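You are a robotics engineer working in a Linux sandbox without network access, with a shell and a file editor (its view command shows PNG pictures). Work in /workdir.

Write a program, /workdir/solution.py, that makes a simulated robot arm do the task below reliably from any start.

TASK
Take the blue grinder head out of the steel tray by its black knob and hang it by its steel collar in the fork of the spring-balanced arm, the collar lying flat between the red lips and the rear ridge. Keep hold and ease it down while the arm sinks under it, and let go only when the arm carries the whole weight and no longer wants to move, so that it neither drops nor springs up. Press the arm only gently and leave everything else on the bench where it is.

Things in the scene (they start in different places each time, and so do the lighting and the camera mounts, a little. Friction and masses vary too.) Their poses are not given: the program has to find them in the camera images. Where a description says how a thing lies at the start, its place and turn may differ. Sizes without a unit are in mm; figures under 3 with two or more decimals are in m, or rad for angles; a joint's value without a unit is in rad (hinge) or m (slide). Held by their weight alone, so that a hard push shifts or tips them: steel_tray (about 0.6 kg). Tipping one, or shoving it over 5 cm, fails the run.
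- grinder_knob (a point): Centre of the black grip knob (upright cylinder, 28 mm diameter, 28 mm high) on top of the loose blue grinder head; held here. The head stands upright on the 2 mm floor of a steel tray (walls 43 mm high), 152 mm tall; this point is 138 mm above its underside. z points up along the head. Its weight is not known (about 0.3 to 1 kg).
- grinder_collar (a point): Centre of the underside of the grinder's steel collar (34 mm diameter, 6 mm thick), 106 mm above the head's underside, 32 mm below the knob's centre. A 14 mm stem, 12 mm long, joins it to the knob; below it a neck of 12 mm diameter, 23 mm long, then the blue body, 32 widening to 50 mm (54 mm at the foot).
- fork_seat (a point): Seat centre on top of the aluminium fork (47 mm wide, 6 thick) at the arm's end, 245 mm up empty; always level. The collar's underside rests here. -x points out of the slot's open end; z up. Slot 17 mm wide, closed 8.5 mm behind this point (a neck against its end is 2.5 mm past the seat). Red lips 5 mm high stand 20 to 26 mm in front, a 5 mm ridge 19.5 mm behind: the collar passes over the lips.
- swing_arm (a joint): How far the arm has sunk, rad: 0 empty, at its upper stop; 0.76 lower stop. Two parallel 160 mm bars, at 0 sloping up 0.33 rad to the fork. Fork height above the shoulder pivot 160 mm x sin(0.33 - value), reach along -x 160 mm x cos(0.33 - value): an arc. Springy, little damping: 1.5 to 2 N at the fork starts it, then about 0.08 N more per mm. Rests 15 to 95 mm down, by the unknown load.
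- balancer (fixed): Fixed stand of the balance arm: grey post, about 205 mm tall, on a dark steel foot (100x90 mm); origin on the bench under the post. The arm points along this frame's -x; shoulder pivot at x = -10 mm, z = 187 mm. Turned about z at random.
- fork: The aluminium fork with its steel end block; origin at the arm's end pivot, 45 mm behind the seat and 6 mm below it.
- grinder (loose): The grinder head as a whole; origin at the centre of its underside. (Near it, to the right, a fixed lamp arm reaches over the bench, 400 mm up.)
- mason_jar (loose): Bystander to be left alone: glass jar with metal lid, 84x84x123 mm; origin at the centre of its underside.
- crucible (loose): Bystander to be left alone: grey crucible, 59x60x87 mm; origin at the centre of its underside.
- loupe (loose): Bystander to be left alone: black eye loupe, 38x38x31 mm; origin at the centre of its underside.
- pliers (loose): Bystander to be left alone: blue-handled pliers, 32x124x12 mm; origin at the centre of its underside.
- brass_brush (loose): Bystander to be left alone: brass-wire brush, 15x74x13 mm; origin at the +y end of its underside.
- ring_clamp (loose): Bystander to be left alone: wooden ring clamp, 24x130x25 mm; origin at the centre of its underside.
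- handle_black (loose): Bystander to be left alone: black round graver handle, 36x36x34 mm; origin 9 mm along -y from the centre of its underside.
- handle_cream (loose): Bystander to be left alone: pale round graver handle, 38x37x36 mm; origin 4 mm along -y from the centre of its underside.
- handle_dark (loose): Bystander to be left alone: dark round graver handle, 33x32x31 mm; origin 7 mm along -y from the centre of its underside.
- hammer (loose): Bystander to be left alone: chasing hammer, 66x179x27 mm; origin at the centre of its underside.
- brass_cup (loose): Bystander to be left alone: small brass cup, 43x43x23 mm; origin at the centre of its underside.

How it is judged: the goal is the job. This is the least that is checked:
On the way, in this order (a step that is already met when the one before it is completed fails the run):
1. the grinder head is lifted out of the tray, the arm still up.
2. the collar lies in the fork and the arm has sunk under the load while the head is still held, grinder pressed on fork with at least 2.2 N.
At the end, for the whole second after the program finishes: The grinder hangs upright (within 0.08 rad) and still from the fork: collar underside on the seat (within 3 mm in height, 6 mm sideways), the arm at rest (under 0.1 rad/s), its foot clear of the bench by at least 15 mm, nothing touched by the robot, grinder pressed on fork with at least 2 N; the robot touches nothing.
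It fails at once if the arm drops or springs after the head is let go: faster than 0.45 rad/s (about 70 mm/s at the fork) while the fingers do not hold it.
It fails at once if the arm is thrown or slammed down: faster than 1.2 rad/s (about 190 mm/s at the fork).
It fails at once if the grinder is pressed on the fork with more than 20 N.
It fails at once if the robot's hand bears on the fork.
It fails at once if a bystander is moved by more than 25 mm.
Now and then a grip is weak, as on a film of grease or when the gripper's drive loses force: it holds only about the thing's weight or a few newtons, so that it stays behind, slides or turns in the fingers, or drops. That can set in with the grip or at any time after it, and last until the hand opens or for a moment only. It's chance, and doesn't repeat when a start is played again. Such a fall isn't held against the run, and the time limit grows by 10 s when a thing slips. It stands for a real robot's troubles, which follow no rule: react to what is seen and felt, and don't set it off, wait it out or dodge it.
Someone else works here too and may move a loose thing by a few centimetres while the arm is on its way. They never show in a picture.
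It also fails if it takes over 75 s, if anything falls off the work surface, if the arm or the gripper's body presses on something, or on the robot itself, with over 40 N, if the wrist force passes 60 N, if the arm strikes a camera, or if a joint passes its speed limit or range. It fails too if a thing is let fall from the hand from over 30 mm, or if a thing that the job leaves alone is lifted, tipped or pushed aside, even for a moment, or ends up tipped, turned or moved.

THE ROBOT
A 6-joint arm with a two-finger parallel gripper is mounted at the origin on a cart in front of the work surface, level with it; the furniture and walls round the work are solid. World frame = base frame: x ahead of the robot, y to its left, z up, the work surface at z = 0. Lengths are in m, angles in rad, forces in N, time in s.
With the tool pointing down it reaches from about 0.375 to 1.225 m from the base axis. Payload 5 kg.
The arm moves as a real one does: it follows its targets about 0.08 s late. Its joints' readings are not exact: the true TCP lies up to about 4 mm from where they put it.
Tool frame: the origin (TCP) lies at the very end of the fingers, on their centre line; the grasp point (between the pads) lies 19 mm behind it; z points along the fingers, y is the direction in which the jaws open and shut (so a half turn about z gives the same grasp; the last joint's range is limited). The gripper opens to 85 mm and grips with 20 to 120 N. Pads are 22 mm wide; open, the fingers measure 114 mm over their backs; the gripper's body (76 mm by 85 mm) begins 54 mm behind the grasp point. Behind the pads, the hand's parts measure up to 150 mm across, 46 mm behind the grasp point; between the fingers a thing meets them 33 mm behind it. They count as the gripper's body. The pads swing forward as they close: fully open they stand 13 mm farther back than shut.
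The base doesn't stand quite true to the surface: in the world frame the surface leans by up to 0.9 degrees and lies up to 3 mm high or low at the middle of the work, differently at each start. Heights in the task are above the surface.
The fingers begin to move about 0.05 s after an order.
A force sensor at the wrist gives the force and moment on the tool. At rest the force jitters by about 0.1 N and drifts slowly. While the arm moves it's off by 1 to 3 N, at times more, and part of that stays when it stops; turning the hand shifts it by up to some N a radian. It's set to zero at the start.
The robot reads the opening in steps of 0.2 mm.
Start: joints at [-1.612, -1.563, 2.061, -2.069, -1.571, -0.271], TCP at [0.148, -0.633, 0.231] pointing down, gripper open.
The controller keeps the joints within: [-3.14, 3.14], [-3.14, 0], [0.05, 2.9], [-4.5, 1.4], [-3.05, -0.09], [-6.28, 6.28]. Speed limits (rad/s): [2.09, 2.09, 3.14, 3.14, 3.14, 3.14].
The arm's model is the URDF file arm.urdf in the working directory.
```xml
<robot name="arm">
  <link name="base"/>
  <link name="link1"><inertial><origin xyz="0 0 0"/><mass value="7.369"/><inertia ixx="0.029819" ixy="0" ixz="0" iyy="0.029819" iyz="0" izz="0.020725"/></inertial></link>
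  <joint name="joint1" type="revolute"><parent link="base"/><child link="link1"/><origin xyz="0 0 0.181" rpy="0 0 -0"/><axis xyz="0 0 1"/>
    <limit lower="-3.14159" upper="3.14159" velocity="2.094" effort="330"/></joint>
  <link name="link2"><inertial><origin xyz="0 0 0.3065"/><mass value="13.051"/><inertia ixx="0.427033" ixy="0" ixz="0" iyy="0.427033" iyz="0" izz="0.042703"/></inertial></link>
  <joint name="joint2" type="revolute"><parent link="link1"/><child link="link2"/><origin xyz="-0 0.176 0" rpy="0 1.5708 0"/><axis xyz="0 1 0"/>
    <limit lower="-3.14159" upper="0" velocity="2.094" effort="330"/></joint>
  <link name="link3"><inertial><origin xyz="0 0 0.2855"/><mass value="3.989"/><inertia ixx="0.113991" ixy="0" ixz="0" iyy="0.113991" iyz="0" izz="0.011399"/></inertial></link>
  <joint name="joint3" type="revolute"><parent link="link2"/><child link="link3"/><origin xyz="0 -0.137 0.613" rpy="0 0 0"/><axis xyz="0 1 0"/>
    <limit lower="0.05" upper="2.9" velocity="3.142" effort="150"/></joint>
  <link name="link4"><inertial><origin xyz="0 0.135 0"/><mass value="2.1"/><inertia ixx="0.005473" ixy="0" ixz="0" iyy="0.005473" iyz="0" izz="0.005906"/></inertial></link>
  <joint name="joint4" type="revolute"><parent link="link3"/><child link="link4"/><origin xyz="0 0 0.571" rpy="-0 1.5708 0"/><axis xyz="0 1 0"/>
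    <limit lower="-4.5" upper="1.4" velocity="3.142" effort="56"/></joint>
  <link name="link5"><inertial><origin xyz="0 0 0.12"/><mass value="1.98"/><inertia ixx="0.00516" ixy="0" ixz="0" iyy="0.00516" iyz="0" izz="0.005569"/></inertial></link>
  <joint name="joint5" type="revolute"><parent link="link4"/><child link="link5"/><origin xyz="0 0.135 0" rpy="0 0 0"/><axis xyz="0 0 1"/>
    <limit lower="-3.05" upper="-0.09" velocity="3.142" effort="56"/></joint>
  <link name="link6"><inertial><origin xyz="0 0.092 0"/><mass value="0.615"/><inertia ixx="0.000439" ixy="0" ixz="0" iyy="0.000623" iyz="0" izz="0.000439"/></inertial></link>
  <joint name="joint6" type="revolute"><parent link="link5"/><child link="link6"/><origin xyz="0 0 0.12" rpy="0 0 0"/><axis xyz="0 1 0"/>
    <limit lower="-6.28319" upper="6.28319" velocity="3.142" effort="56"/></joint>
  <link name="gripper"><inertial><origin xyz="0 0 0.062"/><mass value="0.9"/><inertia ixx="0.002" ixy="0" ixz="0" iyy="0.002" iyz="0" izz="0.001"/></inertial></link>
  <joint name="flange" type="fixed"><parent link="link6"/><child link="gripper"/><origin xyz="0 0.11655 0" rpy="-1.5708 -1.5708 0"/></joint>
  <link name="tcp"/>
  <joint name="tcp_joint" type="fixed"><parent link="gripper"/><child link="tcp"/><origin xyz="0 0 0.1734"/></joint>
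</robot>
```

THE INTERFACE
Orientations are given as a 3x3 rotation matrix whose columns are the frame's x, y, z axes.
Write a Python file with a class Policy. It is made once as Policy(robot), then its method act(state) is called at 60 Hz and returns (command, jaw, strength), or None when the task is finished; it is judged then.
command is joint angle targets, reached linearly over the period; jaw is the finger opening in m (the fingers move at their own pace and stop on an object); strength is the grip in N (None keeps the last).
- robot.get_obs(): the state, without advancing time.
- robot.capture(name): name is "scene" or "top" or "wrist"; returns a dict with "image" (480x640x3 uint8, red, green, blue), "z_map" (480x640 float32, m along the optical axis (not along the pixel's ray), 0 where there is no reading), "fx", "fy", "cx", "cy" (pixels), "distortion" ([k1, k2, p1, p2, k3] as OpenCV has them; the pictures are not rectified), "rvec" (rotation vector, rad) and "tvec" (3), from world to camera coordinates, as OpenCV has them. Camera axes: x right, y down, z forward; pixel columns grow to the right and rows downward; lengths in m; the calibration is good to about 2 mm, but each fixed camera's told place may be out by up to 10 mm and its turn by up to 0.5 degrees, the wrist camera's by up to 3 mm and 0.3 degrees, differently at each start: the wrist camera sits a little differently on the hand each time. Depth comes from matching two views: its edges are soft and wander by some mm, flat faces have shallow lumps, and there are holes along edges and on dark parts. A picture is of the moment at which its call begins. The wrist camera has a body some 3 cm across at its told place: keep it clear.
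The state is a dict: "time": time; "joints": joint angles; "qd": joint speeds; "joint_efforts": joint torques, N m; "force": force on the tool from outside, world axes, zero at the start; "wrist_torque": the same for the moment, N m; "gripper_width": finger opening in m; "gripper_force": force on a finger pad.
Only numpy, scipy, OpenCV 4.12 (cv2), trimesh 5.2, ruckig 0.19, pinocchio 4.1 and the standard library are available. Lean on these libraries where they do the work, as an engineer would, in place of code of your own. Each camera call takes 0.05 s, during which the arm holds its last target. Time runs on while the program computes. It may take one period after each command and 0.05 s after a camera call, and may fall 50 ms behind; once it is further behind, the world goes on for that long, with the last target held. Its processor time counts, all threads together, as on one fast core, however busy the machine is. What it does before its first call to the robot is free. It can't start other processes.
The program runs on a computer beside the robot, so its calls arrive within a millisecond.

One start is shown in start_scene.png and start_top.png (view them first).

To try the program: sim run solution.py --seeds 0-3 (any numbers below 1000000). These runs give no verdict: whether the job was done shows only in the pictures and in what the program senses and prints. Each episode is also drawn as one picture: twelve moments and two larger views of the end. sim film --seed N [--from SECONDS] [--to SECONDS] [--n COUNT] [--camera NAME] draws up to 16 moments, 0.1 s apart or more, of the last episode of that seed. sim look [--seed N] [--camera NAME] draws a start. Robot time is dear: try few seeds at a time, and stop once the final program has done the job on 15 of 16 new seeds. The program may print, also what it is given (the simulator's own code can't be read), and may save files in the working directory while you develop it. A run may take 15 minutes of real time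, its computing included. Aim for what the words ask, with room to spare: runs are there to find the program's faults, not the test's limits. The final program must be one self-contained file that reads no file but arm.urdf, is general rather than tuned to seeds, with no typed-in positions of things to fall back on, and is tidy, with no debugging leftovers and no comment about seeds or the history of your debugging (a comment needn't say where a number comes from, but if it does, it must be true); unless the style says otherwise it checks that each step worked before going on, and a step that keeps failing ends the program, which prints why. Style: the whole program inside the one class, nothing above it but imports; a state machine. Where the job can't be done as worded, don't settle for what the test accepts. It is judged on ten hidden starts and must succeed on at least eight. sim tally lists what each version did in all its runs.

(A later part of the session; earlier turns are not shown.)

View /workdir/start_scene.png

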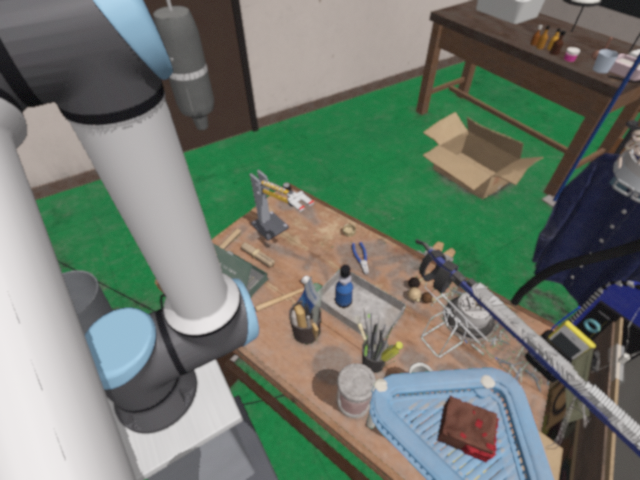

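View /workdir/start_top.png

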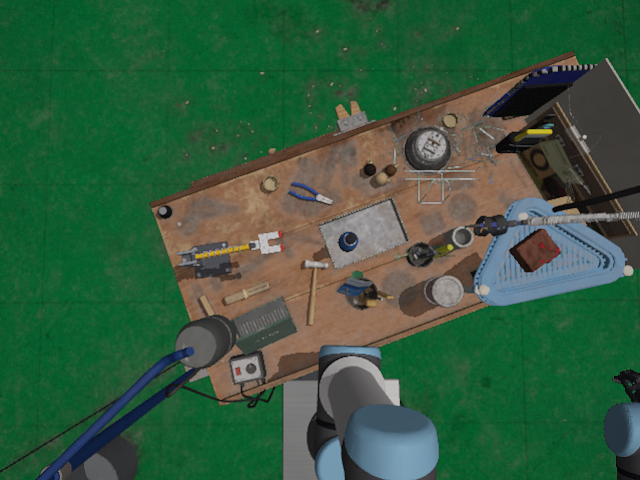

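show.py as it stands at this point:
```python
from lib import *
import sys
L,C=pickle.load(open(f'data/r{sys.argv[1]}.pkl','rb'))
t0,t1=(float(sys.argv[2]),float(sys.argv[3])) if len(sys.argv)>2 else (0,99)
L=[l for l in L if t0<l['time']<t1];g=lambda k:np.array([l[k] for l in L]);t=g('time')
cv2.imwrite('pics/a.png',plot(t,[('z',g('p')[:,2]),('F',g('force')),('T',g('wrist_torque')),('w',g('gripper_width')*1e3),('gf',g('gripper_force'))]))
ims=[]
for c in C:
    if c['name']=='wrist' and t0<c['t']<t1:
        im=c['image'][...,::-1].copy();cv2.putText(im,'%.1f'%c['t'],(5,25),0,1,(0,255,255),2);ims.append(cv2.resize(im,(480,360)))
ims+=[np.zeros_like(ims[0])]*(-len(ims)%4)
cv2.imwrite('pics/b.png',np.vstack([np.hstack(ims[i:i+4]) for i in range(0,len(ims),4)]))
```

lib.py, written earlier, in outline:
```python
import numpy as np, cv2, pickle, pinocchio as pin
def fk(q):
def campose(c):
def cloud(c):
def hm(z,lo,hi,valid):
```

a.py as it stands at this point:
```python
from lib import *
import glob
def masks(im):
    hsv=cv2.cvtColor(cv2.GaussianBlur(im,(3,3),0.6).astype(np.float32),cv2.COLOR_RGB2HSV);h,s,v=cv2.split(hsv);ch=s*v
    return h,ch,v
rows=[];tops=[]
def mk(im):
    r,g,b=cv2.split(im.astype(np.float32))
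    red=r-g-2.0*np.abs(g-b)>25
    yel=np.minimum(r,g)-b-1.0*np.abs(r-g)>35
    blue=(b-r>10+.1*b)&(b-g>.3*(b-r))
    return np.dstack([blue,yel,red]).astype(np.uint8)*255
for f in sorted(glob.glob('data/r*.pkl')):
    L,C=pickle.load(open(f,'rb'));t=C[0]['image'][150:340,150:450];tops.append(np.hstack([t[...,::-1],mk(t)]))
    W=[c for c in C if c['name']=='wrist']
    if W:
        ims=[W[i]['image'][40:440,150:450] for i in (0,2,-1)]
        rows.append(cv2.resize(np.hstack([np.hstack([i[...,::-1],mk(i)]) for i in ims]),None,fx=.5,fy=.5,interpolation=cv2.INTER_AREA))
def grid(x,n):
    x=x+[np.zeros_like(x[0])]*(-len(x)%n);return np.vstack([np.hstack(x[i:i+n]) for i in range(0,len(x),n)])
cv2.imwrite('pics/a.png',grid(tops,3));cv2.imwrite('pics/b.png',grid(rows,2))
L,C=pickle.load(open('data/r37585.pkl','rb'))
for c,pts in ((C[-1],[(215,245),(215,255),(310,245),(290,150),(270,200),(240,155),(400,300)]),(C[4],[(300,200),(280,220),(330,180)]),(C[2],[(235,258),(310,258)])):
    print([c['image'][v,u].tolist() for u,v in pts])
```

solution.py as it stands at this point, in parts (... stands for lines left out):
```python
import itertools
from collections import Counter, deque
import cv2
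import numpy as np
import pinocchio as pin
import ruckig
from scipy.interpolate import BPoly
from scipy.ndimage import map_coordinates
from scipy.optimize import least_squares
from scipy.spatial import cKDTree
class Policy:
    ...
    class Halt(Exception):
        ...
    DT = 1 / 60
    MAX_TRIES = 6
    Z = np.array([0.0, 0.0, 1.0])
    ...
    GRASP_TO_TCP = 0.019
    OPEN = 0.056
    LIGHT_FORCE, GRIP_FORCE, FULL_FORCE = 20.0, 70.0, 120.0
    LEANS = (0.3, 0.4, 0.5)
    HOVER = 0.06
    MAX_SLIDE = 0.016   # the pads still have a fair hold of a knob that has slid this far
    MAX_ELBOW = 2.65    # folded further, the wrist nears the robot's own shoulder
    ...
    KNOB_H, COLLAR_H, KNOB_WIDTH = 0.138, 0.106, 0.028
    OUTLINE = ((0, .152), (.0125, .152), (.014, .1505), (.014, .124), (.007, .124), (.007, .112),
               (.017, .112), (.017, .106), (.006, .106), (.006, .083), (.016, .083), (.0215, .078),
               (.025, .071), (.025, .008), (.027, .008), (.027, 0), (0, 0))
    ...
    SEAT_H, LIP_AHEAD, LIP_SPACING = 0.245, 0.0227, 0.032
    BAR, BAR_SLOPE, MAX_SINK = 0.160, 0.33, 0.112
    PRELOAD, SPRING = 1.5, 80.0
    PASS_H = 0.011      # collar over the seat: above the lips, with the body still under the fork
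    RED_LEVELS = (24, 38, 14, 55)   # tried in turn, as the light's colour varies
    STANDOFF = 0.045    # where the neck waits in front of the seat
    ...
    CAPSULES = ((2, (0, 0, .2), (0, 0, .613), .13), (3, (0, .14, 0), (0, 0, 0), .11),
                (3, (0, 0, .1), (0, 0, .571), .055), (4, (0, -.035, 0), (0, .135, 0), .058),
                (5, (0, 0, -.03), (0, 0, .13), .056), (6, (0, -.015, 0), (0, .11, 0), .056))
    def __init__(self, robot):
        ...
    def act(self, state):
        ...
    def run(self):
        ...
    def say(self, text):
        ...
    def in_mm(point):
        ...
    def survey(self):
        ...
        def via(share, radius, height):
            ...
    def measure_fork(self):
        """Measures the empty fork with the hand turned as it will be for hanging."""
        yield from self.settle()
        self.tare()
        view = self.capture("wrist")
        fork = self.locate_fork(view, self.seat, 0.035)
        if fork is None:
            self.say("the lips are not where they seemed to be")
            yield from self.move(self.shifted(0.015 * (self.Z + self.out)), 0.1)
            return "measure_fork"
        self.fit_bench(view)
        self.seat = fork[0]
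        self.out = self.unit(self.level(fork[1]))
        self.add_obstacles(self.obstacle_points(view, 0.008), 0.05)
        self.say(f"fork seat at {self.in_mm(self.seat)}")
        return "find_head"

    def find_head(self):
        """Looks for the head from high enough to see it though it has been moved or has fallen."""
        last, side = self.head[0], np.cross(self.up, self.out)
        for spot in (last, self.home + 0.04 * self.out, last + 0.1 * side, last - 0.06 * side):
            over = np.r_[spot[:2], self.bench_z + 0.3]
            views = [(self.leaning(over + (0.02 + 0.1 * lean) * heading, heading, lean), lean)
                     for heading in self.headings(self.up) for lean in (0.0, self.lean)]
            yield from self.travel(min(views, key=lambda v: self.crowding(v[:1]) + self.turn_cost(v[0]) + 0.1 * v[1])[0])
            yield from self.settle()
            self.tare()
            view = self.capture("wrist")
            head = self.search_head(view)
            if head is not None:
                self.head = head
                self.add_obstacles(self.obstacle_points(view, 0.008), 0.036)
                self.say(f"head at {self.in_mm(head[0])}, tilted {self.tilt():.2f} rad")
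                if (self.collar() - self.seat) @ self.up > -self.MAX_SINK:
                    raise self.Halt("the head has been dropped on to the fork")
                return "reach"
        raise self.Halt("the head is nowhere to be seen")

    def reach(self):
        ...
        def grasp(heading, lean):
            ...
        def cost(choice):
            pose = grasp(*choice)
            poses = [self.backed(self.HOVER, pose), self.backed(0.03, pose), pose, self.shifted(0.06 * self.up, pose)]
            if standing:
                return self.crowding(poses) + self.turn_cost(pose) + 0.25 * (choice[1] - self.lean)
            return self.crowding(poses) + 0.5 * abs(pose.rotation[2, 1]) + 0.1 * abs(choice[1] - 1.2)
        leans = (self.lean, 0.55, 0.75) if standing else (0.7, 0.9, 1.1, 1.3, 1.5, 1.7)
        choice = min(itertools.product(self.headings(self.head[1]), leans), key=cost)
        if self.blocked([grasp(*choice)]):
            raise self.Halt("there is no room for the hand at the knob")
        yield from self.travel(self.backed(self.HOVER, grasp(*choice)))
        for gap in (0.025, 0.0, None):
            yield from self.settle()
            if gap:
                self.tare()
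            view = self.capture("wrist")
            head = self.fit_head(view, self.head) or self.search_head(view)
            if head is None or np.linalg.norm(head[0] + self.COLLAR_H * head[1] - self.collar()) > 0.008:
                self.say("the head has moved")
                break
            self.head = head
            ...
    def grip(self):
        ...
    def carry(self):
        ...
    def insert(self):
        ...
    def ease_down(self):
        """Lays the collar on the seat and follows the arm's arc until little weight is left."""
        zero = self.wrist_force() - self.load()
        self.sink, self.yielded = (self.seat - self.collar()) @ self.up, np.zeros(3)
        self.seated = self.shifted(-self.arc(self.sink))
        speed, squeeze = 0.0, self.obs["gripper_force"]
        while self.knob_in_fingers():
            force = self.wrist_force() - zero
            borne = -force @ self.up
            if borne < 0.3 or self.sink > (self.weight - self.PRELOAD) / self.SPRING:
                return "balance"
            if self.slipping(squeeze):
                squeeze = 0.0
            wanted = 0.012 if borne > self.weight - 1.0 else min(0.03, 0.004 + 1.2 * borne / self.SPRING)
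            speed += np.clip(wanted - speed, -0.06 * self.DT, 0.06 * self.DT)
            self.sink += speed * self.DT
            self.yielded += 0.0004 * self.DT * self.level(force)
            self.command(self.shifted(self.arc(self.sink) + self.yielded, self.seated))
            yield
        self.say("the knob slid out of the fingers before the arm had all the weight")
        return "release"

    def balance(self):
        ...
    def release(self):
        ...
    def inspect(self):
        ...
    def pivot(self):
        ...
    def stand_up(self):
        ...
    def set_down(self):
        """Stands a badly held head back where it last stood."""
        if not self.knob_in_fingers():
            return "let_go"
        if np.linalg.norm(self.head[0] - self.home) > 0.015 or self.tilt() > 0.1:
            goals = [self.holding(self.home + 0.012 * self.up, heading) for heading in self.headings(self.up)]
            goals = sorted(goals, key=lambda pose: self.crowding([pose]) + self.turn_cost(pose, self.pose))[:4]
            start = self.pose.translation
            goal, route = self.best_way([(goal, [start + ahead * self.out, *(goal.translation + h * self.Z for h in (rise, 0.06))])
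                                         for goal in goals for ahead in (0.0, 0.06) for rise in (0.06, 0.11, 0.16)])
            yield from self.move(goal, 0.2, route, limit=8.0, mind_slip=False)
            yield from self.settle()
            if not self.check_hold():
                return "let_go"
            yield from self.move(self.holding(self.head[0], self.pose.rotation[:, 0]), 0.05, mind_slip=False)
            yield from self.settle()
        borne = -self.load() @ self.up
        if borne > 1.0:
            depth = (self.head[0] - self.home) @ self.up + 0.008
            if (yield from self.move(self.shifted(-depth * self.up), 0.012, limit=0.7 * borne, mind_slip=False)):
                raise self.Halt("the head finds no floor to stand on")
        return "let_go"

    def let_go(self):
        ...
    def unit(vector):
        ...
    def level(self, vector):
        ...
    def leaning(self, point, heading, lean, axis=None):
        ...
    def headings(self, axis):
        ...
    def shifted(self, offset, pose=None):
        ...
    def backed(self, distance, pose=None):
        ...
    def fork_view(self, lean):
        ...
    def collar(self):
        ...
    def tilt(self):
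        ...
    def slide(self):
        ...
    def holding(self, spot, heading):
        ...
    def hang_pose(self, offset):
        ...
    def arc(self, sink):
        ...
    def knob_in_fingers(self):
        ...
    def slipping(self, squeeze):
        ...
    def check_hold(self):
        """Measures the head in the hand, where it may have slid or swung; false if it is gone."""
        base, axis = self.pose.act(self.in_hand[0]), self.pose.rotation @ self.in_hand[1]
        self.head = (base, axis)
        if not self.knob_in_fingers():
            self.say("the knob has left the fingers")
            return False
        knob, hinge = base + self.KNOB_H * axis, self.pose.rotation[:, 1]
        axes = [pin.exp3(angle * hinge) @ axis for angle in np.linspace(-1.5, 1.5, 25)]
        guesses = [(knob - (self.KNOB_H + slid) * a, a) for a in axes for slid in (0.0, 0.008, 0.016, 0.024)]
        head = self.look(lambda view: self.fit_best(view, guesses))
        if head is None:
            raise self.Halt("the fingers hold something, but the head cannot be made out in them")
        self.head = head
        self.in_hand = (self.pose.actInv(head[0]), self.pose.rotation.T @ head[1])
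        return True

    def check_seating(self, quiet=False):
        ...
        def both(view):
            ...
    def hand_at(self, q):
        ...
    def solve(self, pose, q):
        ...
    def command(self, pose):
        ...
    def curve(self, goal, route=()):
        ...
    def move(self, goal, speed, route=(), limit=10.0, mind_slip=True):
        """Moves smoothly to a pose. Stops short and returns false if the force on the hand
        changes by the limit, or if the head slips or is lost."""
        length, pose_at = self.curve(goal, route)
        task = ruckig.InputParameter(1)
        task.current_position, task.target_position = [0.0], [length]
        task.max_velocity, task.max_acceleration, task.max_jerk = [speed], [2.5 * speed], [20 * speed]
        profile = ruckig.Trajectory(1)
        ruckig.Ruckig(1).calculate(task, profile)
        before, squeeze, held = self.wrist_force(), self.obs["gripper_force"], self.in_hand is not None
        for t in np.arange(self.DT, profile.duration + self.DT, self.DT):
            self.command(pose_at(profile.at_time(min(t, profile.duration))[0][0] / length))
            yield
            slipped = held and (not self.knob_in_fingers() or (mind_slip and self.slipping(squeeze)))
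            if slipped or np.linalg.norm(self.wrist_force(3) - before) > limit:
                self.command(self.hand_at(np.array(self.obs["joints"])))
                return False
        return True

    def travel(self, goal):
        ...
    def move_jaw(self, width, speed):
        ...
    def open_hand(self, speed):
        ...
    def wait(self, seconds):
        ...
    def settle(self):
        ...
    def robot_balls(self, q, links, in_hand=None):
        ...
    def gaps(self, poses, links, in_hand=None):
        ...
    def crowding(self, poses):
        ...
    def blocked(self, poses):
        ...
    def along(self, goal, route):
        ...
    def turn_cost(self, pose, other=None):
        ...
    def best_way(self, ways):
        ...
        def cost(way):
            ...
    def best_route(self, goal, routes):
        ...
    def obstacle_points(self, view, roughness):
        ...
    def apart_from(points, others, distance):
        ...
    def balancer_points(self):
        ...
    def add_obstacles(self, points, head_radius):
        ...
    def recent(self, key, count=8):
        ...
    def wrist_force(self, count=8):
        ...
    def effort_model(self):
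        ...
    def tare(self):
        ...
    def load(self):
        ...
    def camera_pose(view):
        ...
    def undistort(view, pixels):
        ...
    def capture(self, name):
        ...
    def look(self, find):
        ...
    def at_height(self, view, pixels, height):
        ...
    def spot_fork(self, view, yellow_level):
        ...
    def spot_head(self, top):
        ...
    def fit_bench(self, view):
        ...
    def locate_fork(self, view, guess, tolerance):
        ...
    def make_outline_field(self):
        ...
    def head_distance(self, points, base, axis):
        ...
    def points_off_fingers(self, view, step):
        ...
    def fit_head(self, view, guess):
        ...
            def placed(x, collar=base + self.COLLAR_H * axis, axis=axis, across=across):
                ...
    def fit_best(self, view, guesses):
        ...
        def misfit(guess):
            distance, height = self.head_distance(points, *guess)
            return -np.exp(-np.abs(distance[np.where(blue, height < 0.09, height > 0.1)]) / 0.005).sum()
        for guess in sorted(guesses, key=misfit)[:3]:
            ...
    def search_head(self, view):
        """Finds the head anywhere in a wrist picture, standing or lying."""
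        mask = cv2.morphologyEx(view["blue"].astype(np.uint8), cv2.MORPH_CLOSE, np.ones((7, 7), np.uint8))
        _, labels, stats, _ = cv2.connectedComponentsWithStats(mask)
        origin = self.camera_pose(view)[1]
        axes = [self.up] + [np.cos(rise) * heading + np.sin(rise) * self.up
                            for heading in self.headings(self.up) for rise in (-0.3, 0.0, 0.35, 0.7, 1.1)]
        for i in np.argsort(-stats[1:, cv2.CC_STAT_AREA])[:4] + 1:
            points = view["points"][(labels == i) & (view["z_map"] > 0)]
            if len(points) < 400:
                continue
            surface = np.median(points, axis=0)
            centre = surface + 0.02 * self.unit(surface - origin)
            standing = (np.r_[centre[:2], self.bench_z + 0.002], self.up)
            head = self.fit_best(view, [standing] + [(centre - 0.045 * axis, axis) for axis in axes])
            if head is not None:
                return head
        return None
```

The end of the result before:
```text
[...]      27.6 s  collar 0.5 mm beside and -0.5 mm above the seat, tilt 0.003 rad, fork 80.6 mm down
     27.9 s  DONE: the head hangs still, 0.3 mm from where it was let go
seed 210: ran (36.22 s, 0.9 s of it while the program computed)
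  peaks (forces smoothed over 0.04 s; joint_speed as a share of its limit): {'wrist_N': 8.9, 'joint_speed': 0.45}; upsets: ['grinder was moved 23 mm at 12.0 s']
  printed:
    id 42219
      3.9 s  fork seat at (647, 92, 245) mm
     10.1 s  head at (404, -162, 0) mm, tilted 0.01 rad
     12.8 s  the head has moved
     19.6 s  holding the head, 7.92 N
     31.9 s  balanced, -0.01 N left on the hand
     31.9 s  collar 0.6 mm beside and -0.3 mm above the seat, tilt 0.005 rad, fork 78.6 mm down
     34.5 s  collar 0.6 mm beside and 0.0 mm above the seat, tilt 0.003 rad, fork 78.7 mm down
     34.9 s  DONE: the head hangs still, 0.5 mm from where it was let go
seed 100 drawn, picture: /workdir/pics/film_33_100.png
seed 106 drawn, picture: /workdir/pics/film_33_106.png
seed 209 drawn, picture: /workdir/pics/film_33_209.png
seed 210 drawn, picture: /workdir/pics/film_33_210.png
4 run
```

```bash
cd /workdir; python3 show.py 42219 0 22; sim tally | tail -40
```

View /workdir/pics/b.png

View /workdir/pics/film_33_210.png

```text
version 1, probe.py: 4 runs, on seeds 0-3; peak wrist force 0 N, highest fall 0 mm, largest shift of a thing to be left alone 0 mm
version 2, probe.py: 2 runs, on seeds 1-2; peak wrist force 4 N, highest fall 0 mm, largest shift of a thing to be left alone 0 mm
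version 3, probe.py: 2 runs, on seeds 1-2; peak wrist force 1 N, highest fall 0 mm, largest shift of a thing to be left alone 0 mm
version 4, dev.py: 6 runs, on seeds 0-1,5,7,16,22; peak wrist force 10 N, highest fall 0 mm, largest shift of a thing to be left alone 0 mm
version 5, tip.py: 3 runs, on seeds 1-2,16; peak wrist force 16 N, highest fall 0 mm, largest shift of a thing to be left alone 8 mm
version 6, tip.py: 2 runs, on seeds 1,16; peak wrist force 8 N, highest fall 0 mm, largest shift of a thing to be left alone 4 mm
version 7, tip.py: 2 runs, on seeds 2,16; peak wrist force 8 N, highest fall 0 mm, largest shift of a thing to be left alone 7 mm
version 8, dev.py: 8 runs, on seeds 100-107; peak wrist force 9 N, highest fall 0 mm, largest shift of a thing to be left alone 0 mm
version 9, dev.py: 4 runs, on seeds 100,106,209-210; peak wrist force 9 N, highest fall 0 mm, largest shift of a thing to be left alone 0 mm
The program as it stands hasn't run.
```

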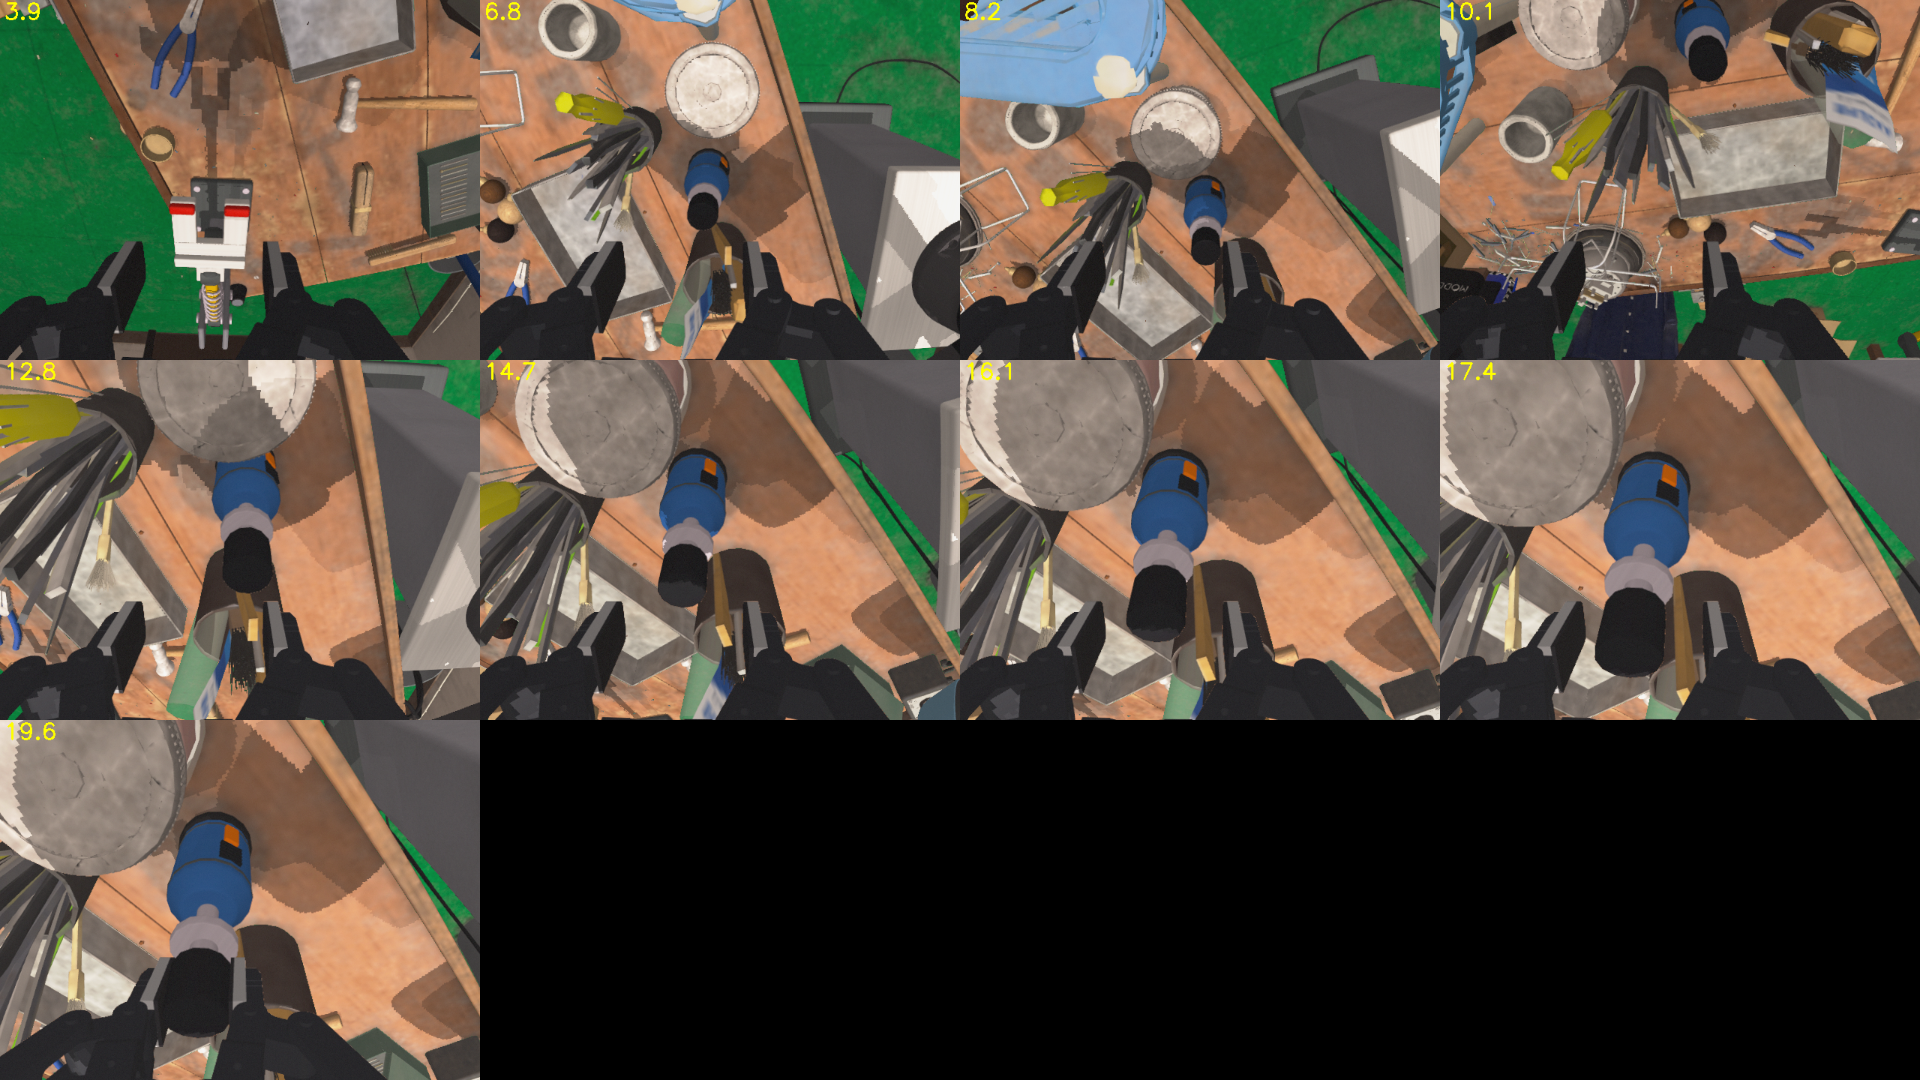

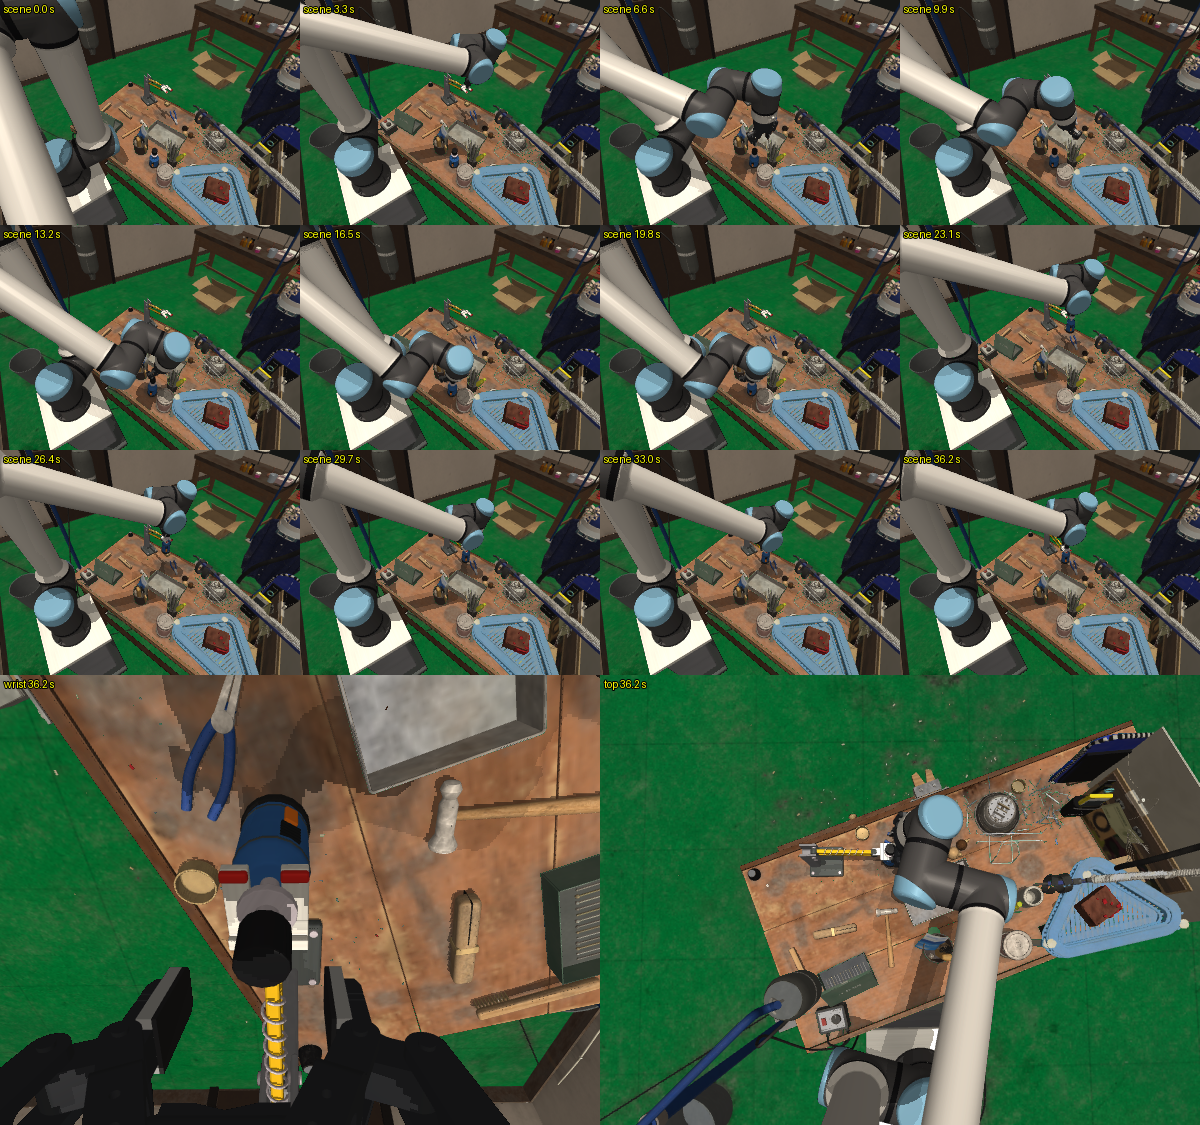

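```bash
cd /workdir; cat > a.py <<'E'
from lib import *
import solution
class R:
    def capture(s,n):return s.c
r=R();P=solution.Policy(r);P.out=np.array([0,-1.,0]);P.bench_z=0
L,C=pickle.load(open('data/r42219.pkl','rb'))
of=P.fit_head
def fh(v,g):
    h=of(v,g);print('   ',g,h);return h
P.fit_head=fh
for c in C[3:5]:
    r.c=c;P.pose=pin.SE3(c['pose']);P.obs=dict(gripper_width=c['w']);v=P.capture('wrist');print(P.search_head(v));print('true');fh(v,(np.array([.404,-.162,0]),P.Z))
    print(cv2.connectedComponentsWithStats(v['blue'].astype(np.uint8))[2][:,4].max())
E
python3 a.py
```

```text
    (array([ 0.3968, -0.1373,  0.0262]), array([ 0.    , -0.7648,  0.6442])) None
    (array([ 0.4085, -0.1393,  0.0262]), array([-0.2616, -0.7187,  0.6442])) None
    (array([ 0.3968, -0.214 ,  0.0397]), array([-0.    ,  0.9394,  0.3429])) None
    (array([ 0.3909, -0.3548,  0.1943]), array([ 0.6141,  0.7318, -0.2955])) None
    (array([ 0.4386, -0.3254,  0.1409]), array([-0.4467,  0.0788,  0.8912])) None
    (array([ 0.4386, -0.3183,  0.1409]), array([-0.4467, -0.0788,  0.8912])) None
    (array([0.4139, 0.0098, 0.0927]), array([-0.3213, -0.8827,  0.3429])) None
    (array([ 0.4216, -0.0036,  0.0792]), array([-0.4916, -0.5859,  0.6442])) None
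    (array([0.4266, 0.0024, 0.0927]), array([-0.6038, -0.7196,  0.3429])) None
None
true
    (array([ 0.404, -0.162,  0.   ]), array([0., 0., 1.])) (array([ 0.3975, -0.1617, -0.0007]), array([0.0009, 0.0153, 0.9999]))
301637
    (array([ 0.4008, -0.3329,  0.2073]), array([ 0.866, -0.5  ,  0.   ])) None
    (array([ 0.4764, -0.3766,  0.1918]), array([-0.8135,  0.4697,  0.3429])) None
    (array([ 0.4669, -0.3878,  0.1918]), array([-0.6038,  0.7196,  0.3429])) None
    (array([ 0.3961, -0.1336,  0.0252]), array([ 0.    , -0.7648,  0.6442])) None
    (array([ 0.4079, -0.1357,  0.0252]), array([-0.2616, -0.7187,  0.6442])) None
    (array([ 0.3571, -0.1455,  0.0542]), array([ 0.866, -0.5  ,  0.   ])) None
None
true
    (array([ 0.404, -0.162,  0.   ]), array([0., 0., 1.])) (array([ 0.3987, -0.1605, -0.0013]), array([-0.0044,  0.0252,  0.9997]))
273802
```

```bash
cd /workdir; cat > edit9.py <<'E'
exec(open('edit.py').read().split("rep('''")[0])
rep('''            head = self.fit_best(view, [standing] + [(centre - 0.045 * axis, axis) for axis in axes])
''','''            head = self.fit_head(view, standing) or self.fit_best(view, [(centre - 0.045 * axis, axis) for axis in axes])
''')
rep('''            return -np.exp(-np.abs(distance[np.where(blue, height < 0.09, height > 0.1)]) / 0.005).sum()
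        for guess in sorted(guesses, key=misfit)[:3]:''','''            close = np.exp(-np.abs(distance) / 0.005)
            body, top = close[blue & (height < 0.09)].sum(), close[~blue & (height > 0.1)].sum()
            return -body - min(top, body)
        for guess in sorted(guesses, key=misfit)[:4]:''')
rep('''            slipped = held and (not self.knob_in_fingers() or (mind_slip and self.slipping(squeeze)))
            if slipped or np.linalg.norm''','''            if held and (not self.knob_in_fingers() or (mind_slip and self.slipping(squeeze))):
                return False
            if np.linalg.norm''')
between('''        if not self.knob_in_fingers():
            self.say("the knob has left''','''        self.head = head
        self.in_hand''','''        knob, hinge = base + self.KNOB_H * axis, self.pose.rotation[:, 1]
        axes = [pin.exp3(angle * hinge) @ axis for angle in np.linspace(-1.5, 1.5, 25)]
        guesses = [(knob - (self.KNOB_H + slid) * a, a) for a in axes for slid in (0.0, 0.008, 0.016, 0.024)]
        head = self.look(lambda view: self.fit_best(view, guesses)) if self.knob_in_fingers() else None
        self.obs = self.robot.get_obs()
        if not self.knob_in_fingers():
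            self.say("the knob has left the fingers")
            return False
        if head is None:
            raise self.Halt("the fingers hold something, but the head cannot be made out in them")
''')
rep("if (self.collar() - self.seat) @ self.up > -self.MAX_SINK:","offset = self.collar() - self.seat\n                if offset @ self.up > -self.MAX_SINK and np.linalg.norm(self.level(offset)) < 0.03:")
rep('''                squeeze = 0.0
''','''                yield from self.settle()
                if self.check_hold():
                    return "ease_down"
                break
''')
open('solution.py','w').write(s)
E
python3 edit9.py; cat > a.py <<'E'
from lib import *
import solution,glob
class R:
    def capture(s,n):return s.c
r=R();P=solution.Policy(r);P.out=np.array([0,-1.,0])
for f in ('42219','84849','93314','74386'):
  L,C=pickle.load(open(f'data/r{f}.pkl','rb'));r.c=C[2];P.head=(np.array([.55,-.05,0]),P.Z);P.fit_bench(P.capture('wrist'))
  for c in C[3:12]:
    r.c=c;P.pose=pin.SE3(c['pose']);P.obs=dict(gripper_width=c['w']);v=P.capture('wrist');print(f,round(c['t'],1),P.search_head(v))
E
python3 a.py; python3 off3.py
cat > sliptail.py <<'E'

Base2=Policy
class Policy(Base2):
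    """dev only: loosens the jaws for a few periods to exercise the slip handling"""
    t0=None;n=0
    def _mark(s,name):
        if s.t0 is None and PLAN[s._id][0]==name: s.t0=s.obs['time']+PLAN[s._id][1]
    def carry(s): s._mark('carry');return (yield from super().carry())
    def insert(s): s._mark('insert');return (yield from super().insert())
    def ease_down(s): s._mark('ease');return (yield from super().ease_down())
    def act(s,st):
        c=super().act(st)
        if c and s.t0 and st['time']>s.t0 and s.n<PLAN[s._id][2]:
            s.n+=1;return c[0],0.0284,c[2]
        return c
PLAN={88108:('carry',.9,3),84849:('insert',1.0,3),37585:('ease',1.8,5),93314:('carry',2.0,3)}
E
cat solution.py devtail.py sliptail.py > slip.py; sim run slip.py --seeds 0,1,106
```

```text
42219 6.8 (array([ 0.3975, -0.1617, -0.0007]), array([0.0008, 0.0153, 0.9999]))
42219 8.2 (array([ 0.3987, -0.1606, -0.0013]), array([-0.0043,  0.0252,  0.9997]))
42219 10.1 (array([ 0.4038, -0.1617,  0.0003]), array([0.0001, 0.0102, 0.9999]))
42219 12.8 (array([ 0.3795, -0.173 ,  0.001 ]), array([-0.0019,  0.012 ,  0.9999]))
42219 14.7 (array([ 0.3804, -0.1726,  0.0006]), array([0.0041, 0.0204, 0.9998]))
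42219 16.1 (array([ 0.3806, -0.1724,  0.0008]), array([0.0053, 0.0167, 0.9998]))
42219 17.4 (array([ 0.3812, -0.1722,  0.0011]), array([0.0006, 0.0164, 0.9999]))
42219 19.6 (array([ 0.3796, -0.1711,  0.0084]), array([-0.0091,  0.0215,  0.9997]))
42219 23.6 (array([0.6479, 0.0448, 0.15  ]), array([-0.0019,  0.0182,  0.9998]))
84849 6.8 (array([ 0.5752, -0.0771,  0.0042]), array([0.011 , 0.0015, 0.9999]))
84849 8.5 (array([ 0.5757, -0.0802,  0.0038]), array([0.0095, 0.0173, 0.9998]))
84849 9.9 (array([ 0.5757, -0.0795,  0.0037]), array([0.0096, 0.0118, 0.9999]))
84849 11.3 (array([ 0.5757, -0.0794,  0.0036]), array([0.0091, 0.0112, 0.9999]))
84849 17.9 (array([ 0.5636, -0.06  ,  0.0293]), array([-0.4081,  0.8688,  0.2803]))
84849 21.3 (array([ 0.562 , -0.0571,  0.0292]), array([-0.4024,  0.87  ,  0.2849]))
84849 22.7 (array([ 0.5625, -0.057 ,  0.0291]), array([-0.4075,  0.8677,  0.2847]))
84849 24.0 (array([ 0.5626, -0.057 ,  0.029 ]), array([-0.4078,  0.8679,  0.2838]))
84849 27.7 (array([ 0.5748, -0.0847,  0.0286]), array([-0.1861,  0.4161,  0.8901]))
93314 6.7 (array([ 0.5572, -0.0321,  0.0004]), array([-0.0092,  0.0016,  1.    ]))
93314 8.2 (array([ 0.5574, -0.0315,  0.0009]), array([-0.0038, -0.0019,  1.    ]))
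93314 9.6 (array([ 0.5577, -0.0315,  0.0011]), array([-0.0042, -0.0027,  1.    ]))
93314 10.9 (array([ 0.5576, -0.0312,  0.0012]), array([-0.0013, -0.005 ,  1.    ]))
93314 16.9 (array([ 0.5719, -0.0492,  0.0257]), array([ 0.5212, -0.8343,  0.1794]))
93314 20.9 (array([ 0.5788, -0.0537,  0.0271]), array([ 0.5171, -0.8372,  0.1782]))
93314 22.9 (array([ 0.5786, -0.0537,  0.027 ]), array([ 0.5197, -0.8353,  0.1791]))
93314 24.3 None
93314 25.6 (array([ 0.5788, -0.0534,  0.0273]), array([ 0.5158, -0.8377,  0.1797]))
74386 6.9 (array([ 0.5468, -0.0483,  0.0094]), array([0.0015, 0.0095, 1.    ]))
74386 8.1 (array([ 0.5455, -0.0492,  0.0092]), array([0.015 , 0.0083, 0.9999]))
74386 9.7 (array([ 0.5471, -0.0497,  0.0085]), array([0.0026, 0.0133, 0.9999]))
74386 11.2 (array([ 0.5473, -0.0494,  0.0084]), array([0.0018, 0.011 , 0.9999]))
74386 12.5 (array([ 0.5475, -0.0493,  0.0085]), array([0.0028, 0.0087, 1.    ]))
74386 19.1 (array([ 0.5537, -0.0348,  0.0352]), array([0.0423, 0.9784, 0.2024]))
74386 21.1 (array([ 0.5563, -0.0333,  0.035 ]), array([0.0267, 0.9783, 0.2054]))
74386 22.5 (array([ 0.5562, -0.0334,  0.0347]), array([0.0298, 0.9779, 0.2069]))
74386 23.9 (array([ 0.5562, -0.0333,  0.0346]), array([0.0325, 0.9781, 0.2057]))
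data/r37585.pkl fork (0.78, array([0.96, 1.03, 0.94]), 0.25, 0.1)
Counter({'fork': 1})
{'topfork': (255, np.float64(30.77)), 'tophead': (255, np.float64(3.84)), 'fork': (254, np.float64(0.48)), 'search': (255, np.float64(1.31)), 'endfork': (255, np.float64(0.31)), 'endhead': (255, np.float64(0.65))}
seed 0: ran (47.18 s, 0.83 s of it while the program computed)
  peaks (forces smoothed over 0.04 s; joint_speed as a share of its limit): {'wrist_N': 7.77, 'joint_speed': 0.33}
  printed:
    id 88108
      3.7 s  fork seat at (511, 50, 249) mm
      6.1 s  head at (521, -29, 5) mm, tilted 0.01 rad
     14.0 s  holding the head, 6.52 N
     15.0 s  the grip is giving way
     15.4 s  the carry was interrupted; the knob has slid 9 mm
     23.6 s  head at (521, -29, 5) mm, tilted 0.00 rad
     31.5 s  holding the head, 6.51 N
     42.9 s  balanced, 0.01 N left on the hand
     42.9 s  collar 0.1 mm beside and -0.1 mm above the seat, tilt 0.000 rad, fork 62.0 mm down
     45.5 s  collar 0.3 mm beside and 0.1 mm above the seat, tilt 0.002 rad, fork 62.2 mm down
     45.8 s  DONE: the head hangs still, 0.2 mm from where it was let go
seed 1: ran (32.84 s, 0.56 s of it while the program computed)
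  peaks (forces smoothed over 0.04 s; joint_speed as a share of its limit): {'wrist_N': 9.07, 'joint_speed': 0.36}
  printed:
    id 84849
      4.0 s  fork seat at (500, 139, 247) mm
      6.8 s  head at (575, -77, 4) mm, tilted 0.01 rad
     13.6 s  holding the head, 7.11 N
     18.8 s  the grip is giving way
     19.3 s  the collar is not yet over the seat; the knob has slid 9 mm
     28.4 s  balanced, -0.00 N left on the hand
     28.4 s  collar 0.3 mm beside and -0.4 mm above the seat, tilt 0.005 rad, fork 69.0 mm down
     31.2 s  collar 0.2 mm beside and -0.2 mm above the seat, tilt 0.008 rad, fork 69.0 mm down
     31.5 s  DONE: the head hangs still, 0.4 mm from where it was let go
seed 106: ran (30.37 s, 0.42 s of it while the program computed)
  peaks (forces smoothed over 0.04 s; joint_speed as a share of its limit): {'wrist_N': 8.78, 'joint_speed': 0.41}
  printed:
    id 37585
      3.9 s  fork seat at (520, 138, 247) mm
      6.7 s  head at (563, -64, 3) mm, tilted 0.00 rad
     13.4 s  holding the head, 7.75 N
     21.7 s  the grip is giving way
     25.8 s  balanced, 0.00 N left on the hand
     25.8 s  collar 0.2 mm beside and -0.2 mm above the seat, tilt 0.002 rad, fork 76.5 mm down
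     28.7 s  collar 0.3 mm beside and -0.2 mm above the seat, tilt 0.004 rad, fork 76.3 mm down
     29.0 s  DONE: the head hangs still, 0.2 mm from where it was let go
seed 0 drawn, picture: /workdir/pics/film_36_0.png
seed 1 drawn, picture: /workdir/pics/film_36_1.png
seed 106 drawn, picture: /workdir/pics/film_36_106.png
3 run
```

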